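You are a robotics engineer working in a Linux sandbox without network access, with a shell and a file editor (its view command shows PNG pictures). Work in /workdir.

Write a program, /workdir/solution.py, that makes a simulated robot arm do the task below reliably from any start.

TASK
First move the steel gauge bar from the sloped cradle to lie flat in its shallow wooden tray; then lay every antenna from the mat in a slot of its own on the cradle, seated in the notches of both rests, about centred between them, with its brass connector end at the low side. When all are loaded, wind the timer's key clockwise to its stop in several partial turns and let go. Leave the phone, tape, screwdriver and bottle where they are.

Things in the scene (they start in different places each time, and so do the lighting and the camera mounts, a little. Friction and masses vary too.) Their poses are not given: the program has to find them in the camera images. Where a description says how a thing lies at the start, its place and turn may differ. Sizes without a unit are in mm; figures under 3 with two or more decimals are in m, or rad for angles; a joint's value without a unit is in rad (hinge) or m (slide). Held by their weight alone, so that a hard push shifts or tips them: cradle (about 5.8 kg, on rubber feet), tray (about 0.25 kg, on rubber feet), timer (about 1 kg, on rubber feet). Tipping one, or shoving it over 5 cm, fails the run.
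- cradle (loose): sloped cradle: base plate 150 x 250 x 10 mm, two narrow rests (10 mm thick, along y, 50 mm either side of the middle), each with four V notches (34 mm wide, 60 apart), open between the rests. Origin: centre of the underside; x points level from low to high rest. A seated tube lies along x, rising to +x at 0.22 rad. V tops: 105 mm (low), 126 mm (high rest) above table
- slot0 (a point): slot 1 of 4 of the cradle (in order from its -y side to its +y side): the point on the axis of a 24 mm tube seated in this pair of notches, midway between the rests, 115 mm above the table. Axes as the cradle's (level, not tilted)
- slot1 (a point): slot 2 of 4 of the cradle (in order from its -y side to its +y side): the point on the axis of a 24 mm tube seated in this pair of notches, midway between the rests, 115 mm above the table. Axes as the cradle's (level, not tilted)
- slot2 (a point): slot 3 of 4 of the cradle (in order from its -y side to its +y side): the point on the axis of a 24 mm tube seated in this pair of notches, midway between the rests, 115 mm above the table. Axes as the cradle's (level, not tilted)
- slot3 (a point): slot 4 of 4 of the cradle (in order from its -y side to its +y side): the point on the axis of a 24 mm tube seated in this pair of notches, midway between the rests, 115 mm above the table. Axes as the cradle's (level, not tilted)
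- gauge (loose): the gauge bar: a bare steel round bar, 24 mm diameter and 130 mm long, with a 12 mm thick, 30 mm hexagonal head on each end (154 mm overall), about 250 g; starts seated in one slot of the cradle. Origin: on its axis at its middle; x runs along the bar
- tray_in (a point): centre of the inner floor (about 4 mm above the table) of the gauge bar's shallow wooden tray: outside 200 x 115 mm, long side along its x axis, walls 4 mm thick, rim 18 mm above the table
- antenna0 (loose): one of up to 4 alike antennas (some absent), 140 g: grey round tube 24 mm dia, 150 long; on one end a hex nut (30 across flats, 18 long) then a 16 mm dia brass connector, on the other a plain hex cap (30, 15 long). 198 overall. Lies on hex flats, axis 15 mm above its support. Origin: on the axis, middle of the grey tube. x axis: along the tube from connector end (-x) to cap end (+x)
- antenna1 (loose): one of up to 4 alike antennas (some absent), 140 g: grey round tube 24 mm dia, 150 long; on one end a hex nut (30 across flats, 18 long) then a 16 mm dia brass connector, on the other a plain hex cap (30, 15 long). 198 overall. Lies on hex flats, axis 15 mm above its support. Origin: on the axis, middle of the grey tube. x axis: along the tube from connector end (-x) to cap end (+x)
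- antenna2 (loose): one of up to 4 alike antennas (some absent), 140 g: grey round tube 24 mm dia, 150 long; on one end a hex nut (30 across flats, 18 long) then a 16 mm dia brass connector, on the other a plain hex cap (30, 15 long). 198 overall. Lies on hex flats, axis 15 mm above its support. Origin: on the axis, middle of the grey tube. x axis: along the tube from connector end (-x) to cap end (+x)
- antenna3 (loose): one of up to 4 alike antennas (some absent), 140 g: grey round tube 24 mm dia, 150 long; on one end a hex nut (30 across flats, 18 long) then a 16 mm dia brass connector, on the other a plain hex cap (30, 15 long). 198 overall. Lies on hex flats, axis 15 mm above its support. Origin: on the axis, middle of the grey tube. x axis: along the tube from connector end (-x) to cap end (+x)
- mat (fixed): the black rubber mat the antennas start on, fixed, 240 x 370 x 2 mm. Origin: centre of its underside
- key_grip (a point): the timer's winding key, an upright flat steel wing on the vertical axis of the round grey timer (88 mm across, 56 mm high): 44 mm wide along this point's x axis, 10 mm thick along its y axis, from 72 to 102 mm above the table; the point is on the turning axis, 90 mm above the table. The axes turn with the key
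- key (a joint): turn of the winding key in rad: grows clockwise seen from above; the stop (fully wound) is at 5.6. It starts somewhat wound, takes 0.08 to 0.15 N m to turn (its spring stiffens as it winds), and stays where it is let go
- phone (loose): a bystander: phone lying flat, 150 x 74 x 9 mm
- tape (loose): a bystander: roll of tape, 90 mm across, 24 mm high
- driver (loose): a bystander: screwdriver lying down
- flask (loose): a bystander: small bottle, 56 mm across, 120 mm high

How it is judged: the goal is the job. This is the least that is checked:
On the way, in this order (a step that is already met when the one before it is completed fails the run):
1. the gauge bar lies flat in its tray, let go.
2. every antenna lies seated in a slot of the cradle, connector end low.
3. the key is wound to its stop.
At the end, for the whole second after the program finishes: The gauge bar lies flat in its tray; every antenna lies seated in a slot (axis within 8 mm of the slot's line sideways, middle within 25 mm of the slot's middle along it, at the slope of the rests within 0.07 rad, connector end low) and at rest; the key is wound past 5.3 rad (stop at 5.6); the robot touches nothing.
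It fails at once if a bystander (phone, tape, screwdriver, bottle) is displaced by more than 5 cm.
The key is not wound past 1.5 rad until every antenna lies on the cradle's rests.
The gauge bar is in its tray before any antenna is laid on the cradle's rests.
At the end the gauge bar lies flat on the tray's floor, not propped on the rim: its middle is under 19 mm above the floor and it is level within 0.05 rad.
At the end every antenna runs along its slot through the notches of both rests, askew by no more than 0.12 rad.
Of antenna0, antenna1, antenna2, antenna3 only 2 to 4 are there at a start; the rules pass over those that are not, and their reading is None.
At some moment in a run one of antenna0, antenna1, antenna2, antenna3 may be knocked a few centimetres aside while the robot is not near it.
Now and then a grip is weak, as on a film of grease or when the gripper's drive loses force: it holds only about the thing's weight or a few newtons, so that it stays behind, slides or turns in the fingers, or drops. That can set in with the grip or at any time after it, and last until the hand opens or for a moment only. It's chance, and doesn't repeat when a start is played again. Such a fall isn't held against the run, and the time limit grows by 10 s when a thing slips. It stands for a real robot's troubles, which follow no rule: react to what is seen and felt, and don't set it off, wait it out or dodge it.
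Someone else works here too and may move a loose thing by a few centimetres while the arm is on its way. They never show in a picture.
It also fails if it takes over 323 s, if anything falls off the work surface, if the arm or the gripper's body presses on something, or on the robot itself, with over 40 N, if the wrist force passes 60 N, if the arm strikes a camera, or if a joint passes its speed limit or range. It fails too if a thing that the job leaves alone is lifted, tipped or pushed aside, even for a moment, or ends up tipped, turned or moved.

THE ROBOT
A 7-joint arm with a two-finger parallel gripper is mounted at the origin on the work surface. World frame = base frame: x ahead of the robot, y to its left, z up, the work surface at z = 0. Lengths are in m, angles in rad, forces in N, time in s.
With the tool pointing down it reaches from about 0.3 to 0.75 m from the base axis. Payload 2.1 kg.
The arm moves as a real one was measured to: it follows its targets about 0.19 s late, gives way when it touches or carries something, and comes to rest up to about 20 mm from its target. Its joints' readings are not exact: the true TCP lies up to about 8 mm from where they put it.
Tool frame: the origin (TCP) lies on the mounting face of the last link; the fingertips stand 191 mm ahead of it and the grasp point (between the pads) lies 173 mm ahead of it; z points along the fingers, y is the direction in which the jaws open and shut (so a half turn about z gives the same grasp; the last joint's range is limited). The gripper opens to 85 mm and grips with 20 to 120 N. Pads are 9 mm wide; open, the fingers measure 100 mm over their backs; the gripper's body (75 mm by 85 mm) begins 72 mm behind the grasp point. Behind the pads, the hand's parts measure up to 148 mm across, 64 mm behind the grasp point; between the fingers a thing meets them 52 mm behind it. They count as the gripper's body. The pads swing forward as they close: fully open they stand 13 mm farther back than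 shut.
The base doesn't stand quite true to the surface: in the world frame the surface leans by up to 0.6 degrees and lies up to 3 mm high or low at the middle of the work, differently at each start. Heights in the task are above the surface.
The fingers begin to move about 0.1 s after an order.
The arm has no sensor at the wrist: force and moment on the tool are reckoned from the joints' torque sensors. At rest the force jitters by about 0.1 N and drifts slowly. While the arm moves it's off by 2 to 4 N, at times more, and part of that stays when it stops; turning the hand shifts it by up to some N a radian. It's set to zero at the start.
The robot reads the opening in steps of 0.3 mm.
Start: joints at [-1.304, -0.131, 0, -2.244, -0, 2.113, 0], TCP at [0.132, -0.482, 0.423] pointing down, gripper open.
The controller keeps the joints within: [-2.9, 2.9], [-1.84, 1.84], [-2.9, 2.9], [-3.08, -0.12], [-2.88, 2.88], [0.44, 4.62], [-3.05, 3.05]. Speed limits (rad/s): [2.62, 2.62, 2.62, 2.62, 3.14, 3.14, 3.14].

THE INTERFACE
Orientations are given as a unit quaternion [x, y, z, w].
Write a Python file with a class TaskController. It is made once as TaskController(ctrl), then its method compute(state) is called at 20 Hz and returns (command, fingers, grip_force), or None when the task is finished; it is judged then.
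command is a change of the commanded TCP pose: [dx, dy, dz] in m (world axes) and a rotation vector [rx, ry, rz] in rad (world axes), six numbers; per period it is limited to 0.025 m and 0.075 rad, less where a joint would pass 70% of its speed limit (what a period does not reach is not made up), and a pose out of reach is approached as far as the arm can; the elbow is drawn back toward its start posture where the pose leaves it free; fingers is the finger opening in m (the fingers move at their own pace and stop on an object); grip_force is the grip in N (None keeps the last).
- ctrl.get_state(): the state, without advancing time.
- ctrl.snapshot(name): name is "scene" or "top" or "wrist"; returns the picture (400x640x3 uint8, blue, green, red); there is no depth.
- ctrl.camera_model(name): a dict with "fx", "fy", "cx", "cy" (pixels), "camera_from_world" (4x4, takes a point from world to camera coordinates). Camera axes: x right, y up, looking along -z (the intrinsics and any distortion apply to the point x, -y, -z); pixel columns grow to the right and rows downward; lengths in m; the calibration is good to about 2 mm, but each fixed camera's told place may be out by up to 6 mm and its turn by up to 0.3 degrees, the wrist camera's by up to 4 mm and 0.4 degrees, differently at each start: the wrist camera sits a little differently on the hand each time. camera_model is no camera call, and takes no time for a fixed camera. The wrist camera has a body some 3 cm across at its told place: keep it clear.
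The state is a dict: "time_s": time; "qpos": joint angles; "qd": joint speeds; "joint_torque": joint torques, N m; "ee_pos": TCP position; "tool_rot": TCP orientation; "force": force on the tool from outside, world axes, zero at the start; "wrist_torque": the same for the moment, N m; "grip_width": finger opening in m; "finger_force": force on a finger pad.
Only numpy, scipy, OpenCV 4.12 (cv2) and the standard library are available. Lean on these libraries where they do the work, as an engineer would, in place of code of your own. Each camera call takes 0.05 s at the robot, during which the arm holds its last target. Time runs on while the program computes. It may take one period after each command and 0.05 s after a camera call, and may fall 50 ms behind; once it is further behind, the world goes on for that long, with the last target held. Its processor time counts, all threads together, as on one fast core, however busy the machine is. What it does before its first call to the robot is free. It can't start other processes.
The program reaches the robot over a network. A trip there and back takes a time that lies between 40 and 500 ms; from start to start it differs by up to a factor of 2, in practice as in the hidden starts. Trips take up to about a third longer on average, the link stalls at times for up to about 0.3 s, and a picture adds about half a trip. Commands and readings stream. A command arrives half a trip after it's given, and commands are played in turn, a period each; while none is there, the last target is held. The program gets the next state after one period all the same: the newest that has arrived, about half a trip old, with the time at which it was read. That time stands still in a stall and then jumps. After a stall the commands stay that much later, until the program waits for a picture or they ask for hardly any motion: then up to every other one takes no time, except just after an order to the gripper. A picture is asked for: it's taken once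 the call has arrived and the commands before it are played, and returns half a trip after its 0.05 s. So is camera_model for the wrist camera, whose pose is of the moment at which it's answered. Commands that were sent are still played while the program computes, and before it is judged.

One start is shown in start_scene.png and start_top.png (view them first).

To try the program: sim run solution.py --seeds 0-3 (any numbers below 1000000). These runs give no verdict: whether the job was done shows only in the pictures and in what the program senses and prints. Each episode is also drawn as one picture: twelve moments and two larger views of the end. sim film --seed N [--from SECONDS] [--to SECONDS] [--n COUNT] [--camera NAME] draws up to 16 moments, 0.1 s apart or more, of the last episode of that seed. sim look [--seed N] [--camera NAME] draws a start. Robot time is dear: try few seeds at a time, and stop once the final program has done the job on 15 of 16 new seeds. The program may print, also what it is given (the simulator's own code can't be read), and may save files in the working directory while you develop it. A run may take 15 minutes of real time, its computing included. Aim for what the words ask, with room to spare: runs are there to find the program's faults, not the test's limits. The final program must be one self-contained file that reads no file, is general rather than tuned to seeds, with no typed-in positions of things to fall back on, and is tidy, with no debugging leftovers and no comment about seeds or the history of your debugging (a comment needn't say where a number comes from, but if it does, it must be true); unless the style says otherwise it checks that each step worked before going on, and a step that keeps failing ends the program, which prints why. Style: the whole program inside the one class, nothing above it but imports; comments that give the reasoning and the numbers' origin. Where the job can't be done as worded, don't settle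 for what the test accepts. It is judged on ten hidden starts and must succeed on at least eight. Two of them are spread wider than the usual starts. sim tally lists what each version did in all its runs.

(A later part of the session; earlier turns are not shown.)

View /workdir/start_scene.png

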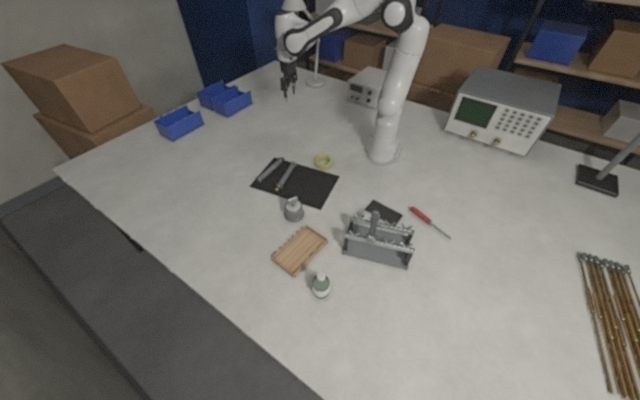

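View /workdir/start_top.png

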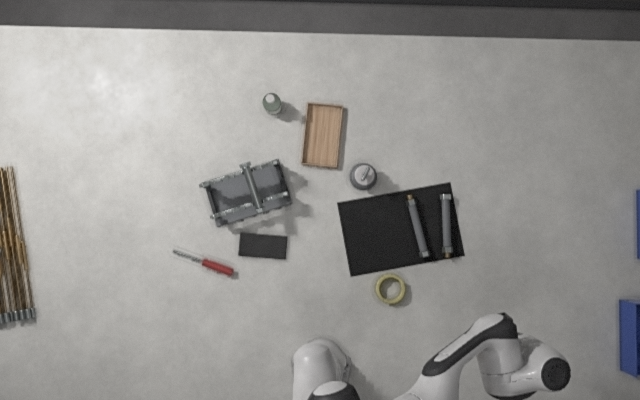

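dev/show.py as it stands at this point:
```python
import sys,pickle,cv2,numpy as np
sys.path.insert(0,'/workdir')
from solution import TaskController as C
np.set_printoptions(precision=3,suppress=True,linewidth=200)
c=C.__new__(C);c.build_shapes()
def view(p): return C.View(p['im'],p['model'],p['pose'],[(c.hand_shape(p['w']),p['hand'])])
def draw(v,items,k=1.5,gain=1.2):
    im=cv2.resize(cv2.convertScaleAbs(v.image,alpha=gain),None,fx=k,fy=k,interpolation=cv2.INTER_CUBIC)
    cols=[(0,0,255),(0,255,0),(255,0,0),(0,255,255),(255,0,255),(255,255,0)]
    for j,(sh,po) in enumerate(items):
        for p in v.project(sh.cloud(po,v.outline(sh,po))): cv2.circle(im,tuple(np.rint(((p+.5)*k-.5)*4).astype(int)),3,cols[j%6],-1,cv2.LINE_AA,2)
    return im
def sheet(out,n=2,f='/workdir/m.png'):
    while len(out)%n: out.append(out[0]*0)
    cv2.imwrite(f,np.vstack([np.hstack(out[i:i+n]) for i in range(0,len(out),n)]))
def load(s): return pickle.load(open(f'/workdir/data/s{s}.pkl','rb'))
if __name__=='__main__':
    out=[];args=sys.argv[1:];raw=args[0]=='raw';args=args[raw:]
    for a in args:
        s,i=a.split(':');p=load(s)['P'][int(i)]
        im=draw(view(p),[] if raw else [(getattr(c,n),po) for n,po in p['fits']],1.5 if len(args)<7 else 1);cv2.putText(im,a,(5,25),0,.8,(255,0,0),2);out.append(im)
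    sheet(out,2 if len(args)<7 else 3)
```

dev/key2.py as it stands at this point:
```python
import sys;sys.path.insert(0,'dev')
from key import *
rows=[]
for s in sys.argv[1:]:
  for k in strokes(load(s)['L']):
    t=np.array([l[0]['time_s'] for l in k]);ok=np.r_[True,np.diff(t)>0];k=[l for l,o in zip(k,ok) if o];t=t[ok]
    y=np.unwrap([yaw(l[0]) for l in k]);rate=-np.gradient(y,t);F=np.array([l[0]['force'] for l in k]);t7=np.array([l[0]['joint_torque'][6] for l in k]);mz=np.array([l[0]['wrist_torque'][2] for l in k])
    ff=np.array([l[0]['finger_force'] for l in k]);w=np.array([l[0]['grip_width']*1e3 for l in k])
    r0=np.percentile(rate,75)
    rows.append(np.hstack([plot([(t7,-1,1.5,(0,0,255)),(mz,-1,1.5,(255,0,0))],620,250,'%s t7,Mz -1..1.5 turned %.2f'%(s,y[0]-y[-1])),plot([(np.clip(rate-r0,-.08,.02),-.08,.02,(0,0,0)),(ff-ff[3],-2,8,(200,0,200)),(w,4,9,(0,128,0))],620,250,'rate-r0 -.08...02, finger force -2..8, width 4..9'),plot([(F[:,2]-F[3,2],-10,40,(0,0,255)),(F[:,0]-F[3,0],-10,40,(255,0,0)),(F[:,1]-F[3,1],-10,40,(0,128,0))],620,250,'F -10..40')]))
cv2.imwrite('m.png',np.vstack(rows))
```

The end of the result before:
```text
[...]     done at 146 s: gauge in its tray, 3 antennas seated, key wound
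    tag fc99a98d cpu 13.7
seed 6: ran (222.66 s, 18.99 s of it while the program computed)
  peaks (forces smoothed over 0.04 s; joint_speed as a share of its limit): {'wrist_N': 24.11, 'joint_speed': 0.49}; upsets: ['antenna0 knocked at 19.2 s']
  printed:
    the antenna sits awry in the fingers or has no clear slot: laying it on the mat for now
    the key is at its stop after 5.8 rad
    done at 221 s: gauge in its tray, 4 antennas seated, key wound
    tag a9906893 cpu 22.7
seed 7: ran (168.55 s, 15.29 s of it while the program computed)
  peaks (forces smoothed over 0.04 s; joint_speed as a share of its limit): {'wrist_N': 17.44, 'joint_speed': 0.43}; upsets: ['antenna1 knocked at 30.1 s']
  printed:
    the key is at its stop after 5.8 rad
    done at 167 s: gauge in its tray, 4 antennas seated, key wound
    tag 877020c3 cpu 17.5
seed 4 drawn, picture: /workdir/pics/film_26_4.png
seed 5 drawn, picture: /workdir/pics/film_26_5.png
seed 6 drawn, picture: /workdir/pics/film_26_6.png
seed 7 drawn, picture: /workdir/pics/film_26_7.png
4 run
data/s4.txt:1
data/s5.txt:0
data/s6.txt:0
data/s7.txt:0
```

```bash
cd /workdir; grep -v "  fit" data/s6.txt | cut -c1-140 | sed -n 20,250p
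```

View /workdir/pics/film_26_6.png

```text
  18.8 settle True 0.4s [-1.8  0.4 -4.9 -7.4 -6.2 -4. ]
  20.1 lower True err [ 0.1  0.   0.9 -0.3  3.5 -4.2] dF [-0.16   1.292  2.285]
  20.4 fingers (0.042,) 41.2 0.4s F 0
  22.5 LOOK 6 goal [ 0.683 -0.071  0.205  0.071  0.   ] err [  6.2   1.3  -0.8   3.9 -19.6  -6.7]
  22.5    tray_shape [683.4 -78.1   7.5] [ 0.064  0.006 -0.005] score 0.97  cpu 0.13
  22.5    intray True [ 0.7 -0.3 19. ] [-0.017  0.     0.   ]
  24.9 LOOK 7 goal [ 0.461 -0.252  0.205 -0.157  0.   ] err [  4.2   1.6  -1.8  14.5  12.  -10.5]
  24.9    seat None None
  24.9    plan shift -6 open 46 room 79 nb 1
  29.7 LOOK 8 goal [ 0.469 -0.358  0.075 -3.262  0.   ] err [-5.1  1.3 -6.5  4.4 31.2 15.7]
  29.7    plan shift -6 open 46 room 74 nb 1
  30.5 settle True 0.4s [-2.   1.2 -0.8  8.6 26.9 19.2]
  31.8 lower True err [-2.3  1.2 -1.2 -0.2  4.   1.7] dF [-1.653  0.266 -0.542]
  32.3 fingers (0,) 19.3 0.5s F 80
  34.4 LOOK 9 goal [ 0.471 -0.352  0.205 -3.256  0.   ] err [ 0.3  2.1 -4.7  3.1 -2.   8.7]
  34.4    held True [ 3.7 -0.7 -5. ] [-0.002 -0.032  0.076]
  38.4 LOOK 10 goal [0.581 0.253 0.205 0.167 0.   ] err [  2.4  -1.   -6.5  -5.7 -18.7  -9.7]
  38.4    held True [  3.4   0.  -10. ] [ 0.004 -0.007 -0.038]
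  38.4    cradle_shape [603.7 161.7   4.5] [ 0.162  0.003 -0.023] score 0.74  cpu 0.25
  40.4 LOOK 11 goal [0.584 0.252 0.172 0.164 0.21 ] err [ 5.4  1.1 -6.9 -8.8 14.7 14.8]
  40.4    held True [ 3.4  0.1 -8.6] [ 0.003 -0.003 -0.031]
  40.4    cradle_shape [602.5 164.9   5.4] [ 0.163  0.004 -0.022] score 0.64  cpu 0.24
  41.9 settle True 0.9s [ 4.9  0.2 -4.7 -9.5  4.1 10. ]
  44.0 lower True err [-4.8  2.4  3.5  5.4 -4.3 -2.7] dF [0.776 0.825 3.39 ]
  44.4 fingers (0.042,) 40.9 0.4s F 0
  46.4 LOOK 12 goal [0.588 0.256 0.205 0.168 0.   ] err [  2.7  -0.2  -3.6  -9.8 -25.6  -9.3]
  46.4    cradle_shape [602.7 162.5   6.7] [ 0.16   0.003 -0.023] score 0.71  cpu 0.24
  46.4    seat 3 [-2.7  1.6  2.9] [-0.001 -0.003 -0.047]
  49.9 LOOK 13 goal [ 0.461 -0.252  0.205 -0.157  0.   ] err [  4.1   0.4  -2.4  10.7  15.  -10.1]
  49.9    seat None None
  49.9    plan shift 49 open 46 room 7 nb 0
  52.6 LOOK 14 goal [ 0.526 -0.144  0.066  0.282  0.   ] err [-1.7  0.5 -6.  -7.3 15.3 -8.6]
  56.1 LOOK 15 goal [ 0.457 -0.441  0.205  0.     0.   ] err [  0.9   0.8  -3.2 -14.3  -8.9  -0.7]
  56.1    seat None None
  56.1    plan shift -6 open 46 room 33 nb 1
  57.9 LOOK 16 goal [ 0.445 -0.447  0.077  0.002  0.   ] err [-1.1  1.8 -6.2  3.2 18.1 -8.8]
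  57.9    plan shift -6 open 46 room 34 nb 1
  58.7 settle True 0.5s [ 0.5  3.  -0.4  7.6 11.7 -5.3]
  60.0 lower True err [-0.5  0.8 -0.8  1.6  1.9 -2.4] dF [ 2.578 -0.162  0.399]
  60.5 fingers (0,) 18.7 0.5s F 80
  62.6 LOOK 17 goal [ 0.449 -0.443  0.205  0.007  0.   ] err [  3.1   1.1  -4.6  -1.  -15.1  13. ]
  62.6    held True [ 7.1 -0.7 -5.6] [-0.002  0.002 -0.025]
  66.1 LOOK 18 goal [0.59  0.194 0.205 0.167 0.   ] err [ 7.2  1.9 -6.9  2.3 -5.   9. ]
  66.1    held True [  7.3   0.2 -12. ] [ 0.004  0.005 -0.053]
  66.1    cradle_shape [601.3 161.6   3.9] [ 0.16   0.008 -0.022] score 0.71  cpu 0.25
  66.1    seat 3 [-3.8  2.   0.6] [ 0.001 -0.009 -0.064]
  68.0 LOOK 19 goal [0.588 0.192 0.173 0.162 0.217] err [ 4.8  1.4 -6.9 -2.4 17.3 14.8]
  68.0    held True [  7.2   0.  -11.9] [ 0.004  0.004 -0.067]
  68.0    cradle_shape [600.9 165.2   2.9] [ 0.167  0.007 -0.016] score 0.66  cpu 0.26
  68.0    seat 3 [-3.7  2.8  2.5] [ 0.003  0.001 -0.064]
  69.2 settle True 0.5s [ 2.1  0.4 -4.8 -5.4 18.1 16. ]
  71.3 lower True err [-2.3  4.5  2.7  3.1 -5.6  1.9] dF [-4.573 -0.787  8.934]
  71.7 fingers (0.042,) 40.6 0.4s F 0
  73.8 LOOK 20 goal [0.596 0.197 0.205 0.17  0.   ] err [  2.8  -0.3  -3.8 -10.9 -24.1  -9.2]
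  73.8    cradle_shape [601.1 162.5   4.6] [ 0.161  0.007 -0.024] score 0.71  cpu 0.25
  73.8    seat 3 [-3.6  1.5  0.2] [ 0.    -0.008 -0.046]
  73.8    seat 2 [-0.   0.8  3.3] [-0.002 -0.013 -0.073]
  78.2 LOOK 21 goal [ 0.428 -0.535  0.205 -3.351  0.   ] err [-0.5  0.8 -6.3 -2.6  4.5 17. ]
  78.2    seat None None
  78.2    plan shift -6 open 46 room 162 nb 0
  80.1 LOOK 22 goal [ 0.425 -0.539  0.08  -3.327  0.   ] err [-3.   3.5 -7.1 14.3 22.   4. ]
  80.1    plan shift -6 open 46 room 162 nb 0
  80.9 settle True 0.5s [-2.3  4.6 -2.2 15.7 18.7 13.5]
  82.2 lower True err [-0.4  0.3 -1.2  1.2  2.4  0.4] dF [ 1.814 -0.109 -0.384]
  82.8 fingers (0,) 19.0 0.5s F 81
  84.9 LOOK 23 goal [ 0.429 -0.536  0.205 -3.316  0.   ] err [ 0.1  1.6 -5.5 -1.4  1.9 10.1]
  84.9    held True [ 4.8 -0.7 -6. ] [-0.006 -0.013  0.037]
  88.9 LOOK 24 goal [0.61  0.076 0.205 0.172 0.   ] err [ 4.8  0.1 -7.4 -6.9 16.9 -8.9]
  88.9    held True [  4.5   0.8 -13.6] [ 0.005 -0.009 -0.039]
  88.9    cradle_shape [598.4 166.   -3.1] [ 0.159  0.015 -0.008] score 0.65  cpu 0.24
  88.9    seat 3 [-3.5 -2.1  6.1] [ 0.008 -0.01  -0.008]
  88.9    seat 2 [-0.6 -2.1  7.5] [ 0.011 -0.009 -0.077]
  91.0 LOOK 25 goal [0.607 0.076 0.17  0.155 0.197] err [ 5.   0.1 -7.6 -6.2 15.9 -8.6]
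  91.0    held True [ 4.7 -0.6 -4.9] [-0.008 -0.042  0.001]
  91.0    cradle_shape [596.4 167.3   1.7] [ 0.17   0.01  -0.015] score 0.66  cpu 0.24
  91.0    seat 2 [-0.3 -0.2  1.9] [ 0.006  0.005 -0.058]
  92.1 settle True 0.5s [  4.4  -0.1  -2.5  -5.5 -12.  -10.4]
  93.2 lower True err [-2.4  0.2 -0.  -0.8 12.9 -1.1] dF [-5.432  0.741  6.104]
  93.6 fingers (0.042,) 40.9 0.4s F 0
  95.6 LOOK 26 goal [0.613 0.081 0.205 0.174 0.   ] err [  2.    0.7  -3.8   7.2 -18.4   8.2]
  95.6    cradle_shape [598.2 166.2  -2.2] [ 0.159  0.015 -0.015] score 0.62  cpu 0.26
  95.6    seat 3 [-3.6 -2.7  5.8] [ 0.004 -0.01  -0.037]
  95.6    seat 2 [-0.8 -2.2  5.9] [ 0.01  -0.005 -0.062]
  95.6    seat 0 [ 0.3 -2.7  7.8] [ 0.003 -0.018 -0.028]
  98.4 LOOK 27 goal [ 0.479 -0.157  0.205  0.282  0.   ] err [ 3.1  0.2 -1.8  1.4 20.  -9.5]
  98.4    seat None None
  98.4    plan shift 49 open 46 room 9 nb 0
 101.0 LOOK 28 goal [ 0.529 -0.144  0.069  0.286  0.   ] err [-2.2 -0.7 -6.  -6.3 16.1 14.3]
 103.5 LOOK 29 goal [ 0.482 -0.157  0.205  0.286  0.   ] err [  6.1   0.9  -2.6  12.    5.7 -15.7]
 103.5    seat None None
 103.5    plan shift 49 open 46 room 9 nb 0
 105.8 LOOK 30 goal [ 0.529 -0.143  0.069  0.286  0.   ] err [-1.9  0.2 -6.1  5.2 12.9 15.2]
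 105.8    plan shift -46 open 46 room 4 nb 0
 110.9 LOOK 31 goal [ 0.529 -0.139  0.07  -2.853  0.   ] err [-4.8 -0.6 -6.4 -0.9 27.9 20. ]
 110.9    plan shift 49 open 46 room 11 nb 0
 116.2 LOOK 32 goal [ 0.531 -0.137  0.067  0.298  0.   ] err [ -1.    3.   -6.   10.2  10.4 -16.7]
 120.5 LOOK 33 goal [ 0.489 -0.15   0.205 -2.849  0.   ] err [ 7.  -0.2 -4.9  4.   9.8 19.7]
 120.5    seat None None
 120.5    plan shift -61 open 46 room 6 nb 0
 125.2 LOOK 34 goal [ 0.423 -0.174  0.07   0.288  0.   ] err [-2.6  1.1 -5.  -4.4 17.3 -6.5]
 125.2    plan shift 49 open 46 room 7 nb 0
 127.2 settle True 0.5s [ -0.   -0.   -2.1  -5.1 -17.9  20.3]
 128.6 lower True err [-0.4 -0.7  0.4 -0.8  8.9 -0.6] dF [-0.866  0.178  0.701]
 129.2 fingers (0,) 19.6 0.6s F 79
 131.3 LOOK 35 goal [ 0.533 -0.133  0.205  0.308  0.   ] err [  5.5   0.3  -3.6   4.4 -11.2  -2.4]
 131.3    held True [-48.5   1.1  -8.6] [3.126 0.014 0.024]
 133.6 LOOK 36 goal [ 0.504 -0.403  0.205 -0.112  0.   ] err [  0.3   0.5  -6.7 -14.   -7.3   2.5]
 133.6    held True [-52.2   0.7  -2.5] [ 3.124 -0.013  0.003]
 135.2 LOOK 37 goal [ 0.507 -0.403  0.068 -0.11   0.013] err [-2.2  1.2 -9.5 -1.8 18.6  1.4]
 135.2    held True [-53.2   1.   -3.8] [-0.021 -0.035 -0.015]
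 136.0 settle True 0.4s [ -0.5   2.7  -3.7  -2.2 -20.4   8.3]
 137.1 lower True err [-3.6  3.3  0.1 13.3 18.9  1. ] dF [-2.958  1.363  4.547]
 137.5 fingers (0.042,) 41.2 0.4s F 0
 140.0 LOOK 38 goal [ 0.455 -0.396  0.205 -0.127  0.   ] err [ 2.7 -2.  -2.6  6.6 15.7 -9.1]
 140.0    seat None None
 140.0    plan shift -6 open 46 room 112 nb 0
 141.9 LOOK 39 goal [ 0.443 -0.396  0.077 -0.133  0.   ] err [-1.   1.4 -6.1  1.8 18.1 -8.8]
 141.9    plan shift -6 open 46 room 109 nb 0
 142.7 settle True 0.5s [-0.5  1.3 -0.   3.5 14.  -4.4]
 144.0 lower True err [-1.3  0.4 -0.6 -1.1  4.3  0.7] dF [ 0.203 -1.116 -0.038]
 144.6 fingers (0,) 19.0 0.6s F 80
 146.7 LOOK 40 goal [ 0.447 -0.392  0.205 -0.129  0.   ] err [ 1.8  0.  -5.5 -4.2 -9.9  1.8]
 146.7    held True [ 7.8 -0.6 -6.3] [-0.002  0.001 -0.063]
 149.7 LOOK 41 goal [0.589 0.137 0.205 0.165 0.   ] err [  0.2  -0.1  -6.6   4.4 -13.9   7.4]
 149.7    held True [  7.9   0.1 -10.8] [ 0.004 -0.001 -0.064]
 149.7    cradle_shape [599.9 164.6   2. ] [ 0.164  0.008 -0.023] score 0.70  cpu 0.32
 149.7    seat 3 [-3.7  0.5  0.2] [ 0.004 -0.001 -0.057]
 149.7    seat 2 [-0.7 -0.3  1.9] [ 0.002 -0.006 -0.076]
 149.7    seat 0 [-0.6 -1.8  0.6] [-0.003 -0.005 -0.044]
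 152.1 LOOK 42 goal [0.589 0.135 0.17  0.165 0.212] err [ 4.4  0.8 -8.2 -2.6 18.4  9.3]
 152.1    held True [  7.9   0.2 -10.6] [ 0.006 -0.001 -0.07 ]
 152.1    cradle_shape [598.2 167.7   3.4] [ 0.168  0.009 -0.011] score 0.70  cpu 0.32
 152.1    seat 3 [-3.4  1.6 -0.4] [ 0.002 -0.004 -0.049]
 152.1    seat 2 [-0.6  0.4  2.7] [ 0.001 -0.007 -0.081]
 152.1    seat 0 [-0.4 -0.5 -0.2] [-0.002 -0.009 -0.054]
 154.1 settle True 1.1s [ 3.8 -0.3 -4.7 -6.1  5.8 10.5]
 156.1 lower True err [-4.8  0.6  2.   1.3 -2.1 -1.3] dF [0.155 0.056 2.495]
 156.5 fingers (0.042,) 40.9 0.4s F 0
 158.6 LOOK 43 goal [0.597 0.138 0.205 0.171 0.   ] err [  3.   -1.7  -4.  -10.3 -22.3 -10. ]
 158.6    cradle_shape [599.5 164.    2.3] [ 0.163  0.011 -0.013] score 0.70  cpu 0.34
 158.6    seat 3 [-3.7  1.4  0.2] [ 0.004 -0.004 -0.065]
 158.6    seat 2 [-0.3  0.4  3.6] [ 0.002 -0.01  -0.083]
 158.6    seat 0 [-0.8 -0.7  0.5] [-0.001 -0.007 -0.059]
 158.6    seat 1 [-13.    0.4  -0.3] [-0.    -0.003 -0.131]
 160.4 LOOK 44 goal [0.599 0.164 0.205 0.163 0.   ] err [  1.6  -1.6  -2.7  -6.5 -22.4  20.8]
 160.4    cradle_shape [600.1 163.5   2.7] [ 0.164  0.008 -0.014] score 0.70  cpu 0.33
 160.4    seat 3 [-2.9  0.2  2.4] [-0.002 -0.008 -0.084]
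 160.4    seat 2 [-0.1  0.4  3.4] [-0.003 -0.014 -0.066]
 160.4    seat 0 [-0.4 -0.6  1.9] [-0.002 -0.011 -0.054]
 160.4    seat 1 [-11.9   0.4   3.5] [-0.    -0.013 -0.14 ]
 163.3 LOOK 45 goal [ 0.454 -0.101  0.205 -0.011  0.   ] err [  3.    2.   -0.8   6.8  17.3 -11.7]
 163.3    timer_shape [ 467.8 -100.8    1.8] [-0.278  0.004 -0.022] score 0.77  cpu 0.20
 165.2 LOOK 46 goal [ 0.469 -0.099  0.139 -0.278  0.   ] err [-2.  -1.8 -5.3 -8.  18.8 20.5]
 165.2    timer_shape [468.3 -96.6   2.5] [-0.244  0.004 -0.007] score 0.76  cpu 0.11
 166.0 settle True 0.5s [ 0.   0.   1.1 -9.2 14.8 -4.1]
 167.1 lower True err [-1.   0.1  0.  -0.6  4.5 -0.5] dF [-0.215  0.567 -0.021]
 167.4 LOOK 47 goal [ 0.469 -0.096  0.104 -0.244  0.   ] err [-0.5  0.   0.2 -0.3  2.5 -0.3]
 167.4    timer_shape [468.8 -95.3   2.8] [-0.274  0.005 -0.016] score 0.72  cpu 0.09
 168.6 settle True 0.9s [-0.4 -0.1 -0.   3.8 -0.1 12.6]
 169.2 fingers (0,) 6.0 0.6s F 80
 170.1 press 0.028 [-1.186  0.139 16.551]
 174.7 turn 1.8 from -0.271 felt None end -2.064
 175.6 press 0 [  5.542  -1.358 -19.592]
 176.1 fingers (0.04,) 39.7 0.5s F 0
 177.3 LOOK 48 goal [ 0.47  -0.094  0.14  -2.074  0.   ] err [  5.    0.5  -3.9   3.2 -18.9   0.5]
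 177.3    timer_shape [467.  -96.6   2.3] [1.052 0.011 0.004] score 0.78  cpu 0.09
 180.9 LOOK 49 goal [ 0.468 -0.096  0.139  1.052  0.   ] err [  6.2  -0.3  -3.4   3.5 -18.9 -30.8]
 180.9    timer_shape [468.9 -95.2   2.1] [ 1.066  0.019 -0.001] score 0.79  cpu 0.11
 181.9 settle True 0.7s [  3.6  -0.1   0.5   4.2 -14.3 -27.7]
 183.2 lower True err [-0.6  1.9 -0.2  5.5  8.6 -1.4] dF [-1.355  0.083  1.28 ]
 183.5 LOOK 50 goal [ 0.47  -0.093  0.104  1.066  0.   ] err [ 0.2  1.9 -0.   5.   6.2 -0.9]
 183.5    timer_shape [469.2 -93.9   2.6] [ 1.069  0.02  -0.   ] score 0.78  cpu 0.09
 184.7 settle True 0.9s [ 0.8  0.9 -0.2  3.8  2.7 -1.1]
 185.2 fingers (0,) 6.3 0.6s F 80
 186.2 press 0.028 [ 0.682 -0.042 12.994]
 190.8 turn 1.8 from 1.070 felt None end -0.691
 191.7 press 0 [  3.891  -0.909 -16.97 ]
 192.2 fingers (0.04,) 39.7 0.5s F 0
 193.4 LOOK 51 goal [ 0.47  -0.092  0.14  -0.731  0.   ] err [  5.8  -3.3  -3.4 -10.5 -32.   31.2]
 193.4    timer_shape [469.  -96.8   2.5] [2.422 0.001 0.018] score 0.79  cpu 0.09
 197.0 LOOK 52 goal [ 0.47  -0.095  0.14   2.422  0.   ] err [  1.1  -3.3  -4.7  -9.6 -17.3  -0.3]
 197.0    timer_shape [468.3 -94.9   2.3] [2.457 0.01  0.006] score 0.77  cpu 0.11
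 197.7 settle True 0.4s [  2.1  -4.5   0.1  -9.  -14.5  -3.5]
 199.0 lower True err [-0.8 -0.5  0.1 -5.8 10.1  5.1] dF [-0.282 -0.421 -0.523]
 199.3 LOOK 53 goal [ 0.468 -0.094  0.104  2.457  0.   ] err [-0.3 -0.   0.2 -5.4  8.5  5. ]
 199.3    timer_shape [468.7 -93.8   2.9] [2.424 0.011 0.01 ] score 0.78  cpu 0.10
 200.6 settle True 1.0s [ 0.7 -0.4  0.   0.1  2.2 12.2]
 201.2 fingers (0,) 6.0 0.6s F 80
 202.1 press 0.028 [-1.143 -0.163 16.456]
 206.7 turn 1.8 from 2.428 felt None end 0.637
 208.2 turn -0.45 from 0.637 felt None end 1.038
 210.4 turn 0.9 from 1.038 felt 0.5100135615063262 end 0.370
 212.0 turn -0.45 from 0.370 felt None end 0.768
 213.9 turn 0.9 from 0.768 felt 0.3519454931898605 end 0.212
 214.8 press 0 [ -0.837  -0.162 -12.335]
 215.3 fingers (0.04,) 39.7 0.5s F 0
 218.1 LOOK 54 goal [ 0.683 -0.078  0.205  0.064  0.   ] err [  2.8   1.5  -4.   10.1 -19.9  17.2]
 218.1    tray_shape [683.5 -78.    7. ] [ 0.065  0.    -0.004] score 0.97  cpu 0.13
 218.1    intray True [ 2.2 -0.4 19. ] [-0.02  0.    0.  ]
 220.4 LOOK 55 goal [0.6   0.164 0.205 0.164 0.   ] err [ 5.   1.7 -3.4  4.8 16.   9.4]
 220.4    cradle_shape [600.  163.1   2.1] [ 0.163  0.009 -0.014] score 0.67  cpu 0.32
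 220.4    seat 3 [-2.8  0.   2.7] [ 0.    -0.007 -0.088]
 220.4    seat 2 [0.2 0.3 3.7] [-0.002 -0.012 -0.072]
 220.4    seat 0 [-0.3 -0.8  2.6] [-0.002 -0.011 -0.056]
 220.4    seat 1 [-11.8   0.2   3.8] [ 0.    -0.01  -0.146]
```

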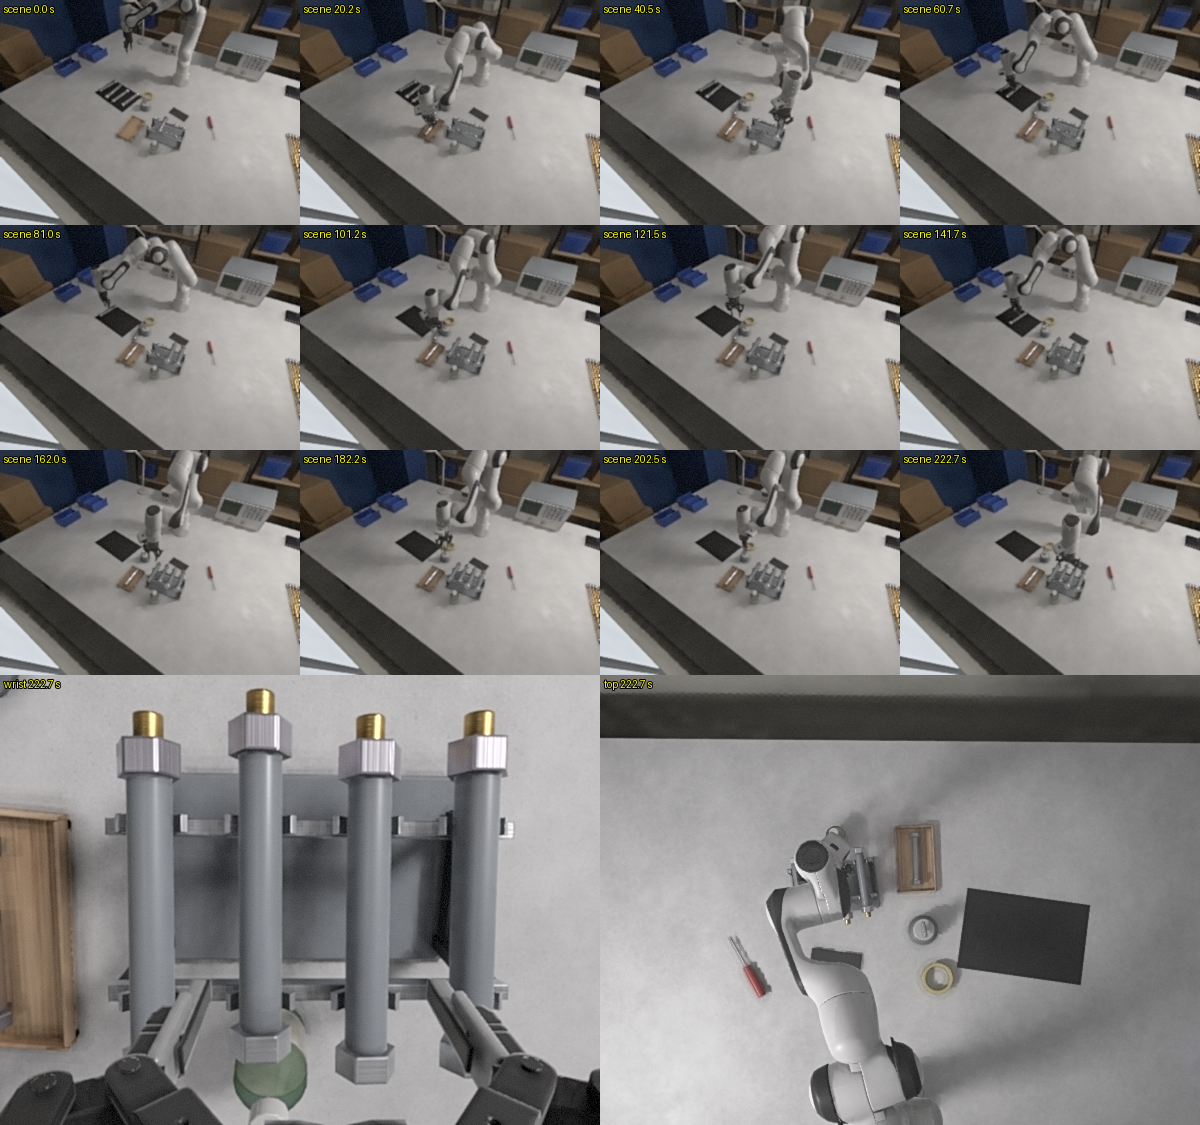

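```bash
cd /workdir; export OPENBLAS_NUM_THREADS=1; python3 dev/show.py 6:13 6:14 6:28 6:30 6:31 6:32 6:33 6:34 6:37; awk '/LOOK/{p=($3==14||$3==28||$3==30||$3==31||$3==32||$3==33||$3==13)} p' data/s6.txt | cut -c1-120; python3 dev/key2.py 6 7 >/dev/null 2>&1 ; cp m.png k.png;  python3 dev/show.py 6:13 6:14 6:28 6:30 6:31 6:32 6:33 6:34 6:37
```

View /workdir/m.png

```text
  49.9 LOOK 13 goal [ 0.461 -0.252  0.205 -0.157  0.   ] err [  4.1   0.4  -2.4  10.7  15.  -10.1]
  49.9       fit antenna_shape [ 479.2 -157.2   17.3] [ 0.282  0.006 -0.03 ] 0.59
  49.9       fit antenna_shape [ 480.5 -161.7   16.9] [ 0.232  0.011 -0.05 ] 0.48
  49.9       fit antenna_shape [ 480.5 -162.4   14. ] [-2.767  0.028 -0.165] 0.43
  49.9       fit antenna_shape [ 481.9 -174.9   31.4] [-2.858  0.018 -0.062] 0.39
  49.9       fit antenna_shape [ 478.9 -153.6   14.1] [ 0.32  -0.027 -0.037] 0.38
  49.9    seat None None
  49.9    plan shift 49 open 46 room 7 nb 0
  52.6 LOOK 14 goal [ 0.526 -0.144  0.066  0.282  0.   ] err [-1.7  0.5 -6.  -7.3 15.3 -8.6]
  52.6       fit antenna_shape [ 476.7 -153.7   11.7] [0.296 0.006 0.122] 0.52
  52.6       fit antenna_shape [ 483.4 -143.5   19.7] [-2.963 -0.001  0.162] 0.33
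  52.6       fit antenna_shape [ 476.7 -153.7   11.7] [0.296 0.006 0.122] 0.52
  52.6       fit antenna_shape [ 482.3 -176.7   23.1] [ 0.301 -0.005  0.174] 0.43
  52.6       fit antenna_shape [ 483.4 -143.5   19.7] [-2.963 -0.001  0.162] 0.33
  52.6       fit antenna_shape [ 487.4 -157.4   20. ] [-2.755 -0.002 -0.098] 0.35
  52.6       fit antenna_shape [ 501.6 -200.9   14.5] [ 3.028 -0.007 -0.067] 0.41
 101.0 LOOK 28 goal [ 0.529 -0.144  0.069  0.286  0.   ] err [-2.2 -0.7 -6.  -6.3 16.1 14.3]
 101.0       fit antenna_shape [ 485.6 -151.2   17.7] [-2.852  0.021  0.003] 0.58
 101.0       fit antenna_shape [ 499.5 -171.7   21.2] [ 0.299  0.009 -0.051] 0.35
 101.0       fit antenna_shape [ 485.6 -151.2   17.7] [-2.852  0.021  0.003] 0.58
 101.0       fit antenna_shape [ 481.5 -177.2   24.5] [ 0.3   -0.012  0.188] 0.44
 101.0       fit antenna_shape [ 484.9 -157.8   23.7] [-2.765 -0.01  -0.062] 0.39
 101.0       fit antenna_shape [ 484.3 -142.8   17.5] [-2.967  0.002  0.14 ] 0.34
 101.0       fit antenna_shape [ 480.6 -137.7   19.1] [-3.047 -0.008  0.172] 0.25
 105.8 LOOK 30 goal [ 0.529 -0.143  0.069  0.286  0.   ] err [-1.9  0.2 -6.1  5.2 12.9 15.2]
 105.8       fit antenna_shape [ 484.5 -151.8   20.1] [-2.853  0.01  -0.   ] 0.60
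 105.8       fit antenna_shape [ 503.1 -171.2   19.2] [ 0.289  0.001 -0.069] 0.35
 105.8    plan shift -46 open 46 room 4 nb 0
 110.9 LOOK 31 goal [ 0.529 -0.139  0.07  -2.853  0.   ] err [-4.8 -0.6 -6.4 -0.9 27.9 20. ]
 110.9       fit antenna_shape [ 484.3 -151.8   17.2] [ 0.298 -0.011  0.053] 0.60
 110.9       fit antenna_shape [ 485.2 -155.7   16.6] [ 0.336 -0.005  0.011] 0.37
 110.9    plan shift 49 open 46 room 11 nb 0
 116.2 LOOK 32 goal [ 0.531 -0.137  0.067  0.298  0.   ] err [ -1.    3.   -6.   10.2  10.4 -16.7]
 116.2       fit antenna_shape [ 489.1 -150.3   12. ] [-2.849  0.015  0.051] 0.63
 116.2       fit antenna_shape [ 485.1 -147.7   18.3] [-2.905 -0.006  0.107] 0.44
 120.5 LOOK 33 goal [ 0.489 -0.15   0.205 -2.849  0.   ] err [ 7.  -0.2 -4.9  4.   9.8 19.7]
 120.5       fit antenna_shape [ 481.4 -156.4   19.5] [ 0.288  0.031 -0.08 ] 0.80
 120.5       fit antenna_shape [ 482.6 -163.3   18. ] [0.202 0.043 0.043] 0.60
 120.5       fit antenna_shape [ 488.5 -180.    10.4] [ 0.287 -0.018  0.069] 0.33
 120.5       fit antenna_shape [ 484.4 -168.1   21.7] [0.136 0.017 0.021] 0.54
 120.5       fit antenna_shape [ 477.6 -148.2   16.2] [0.371 0.054 0.046] 0.45
 120.5    seat None None
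 120.5    plan shift -61 open 46 room 6 nb 0
```

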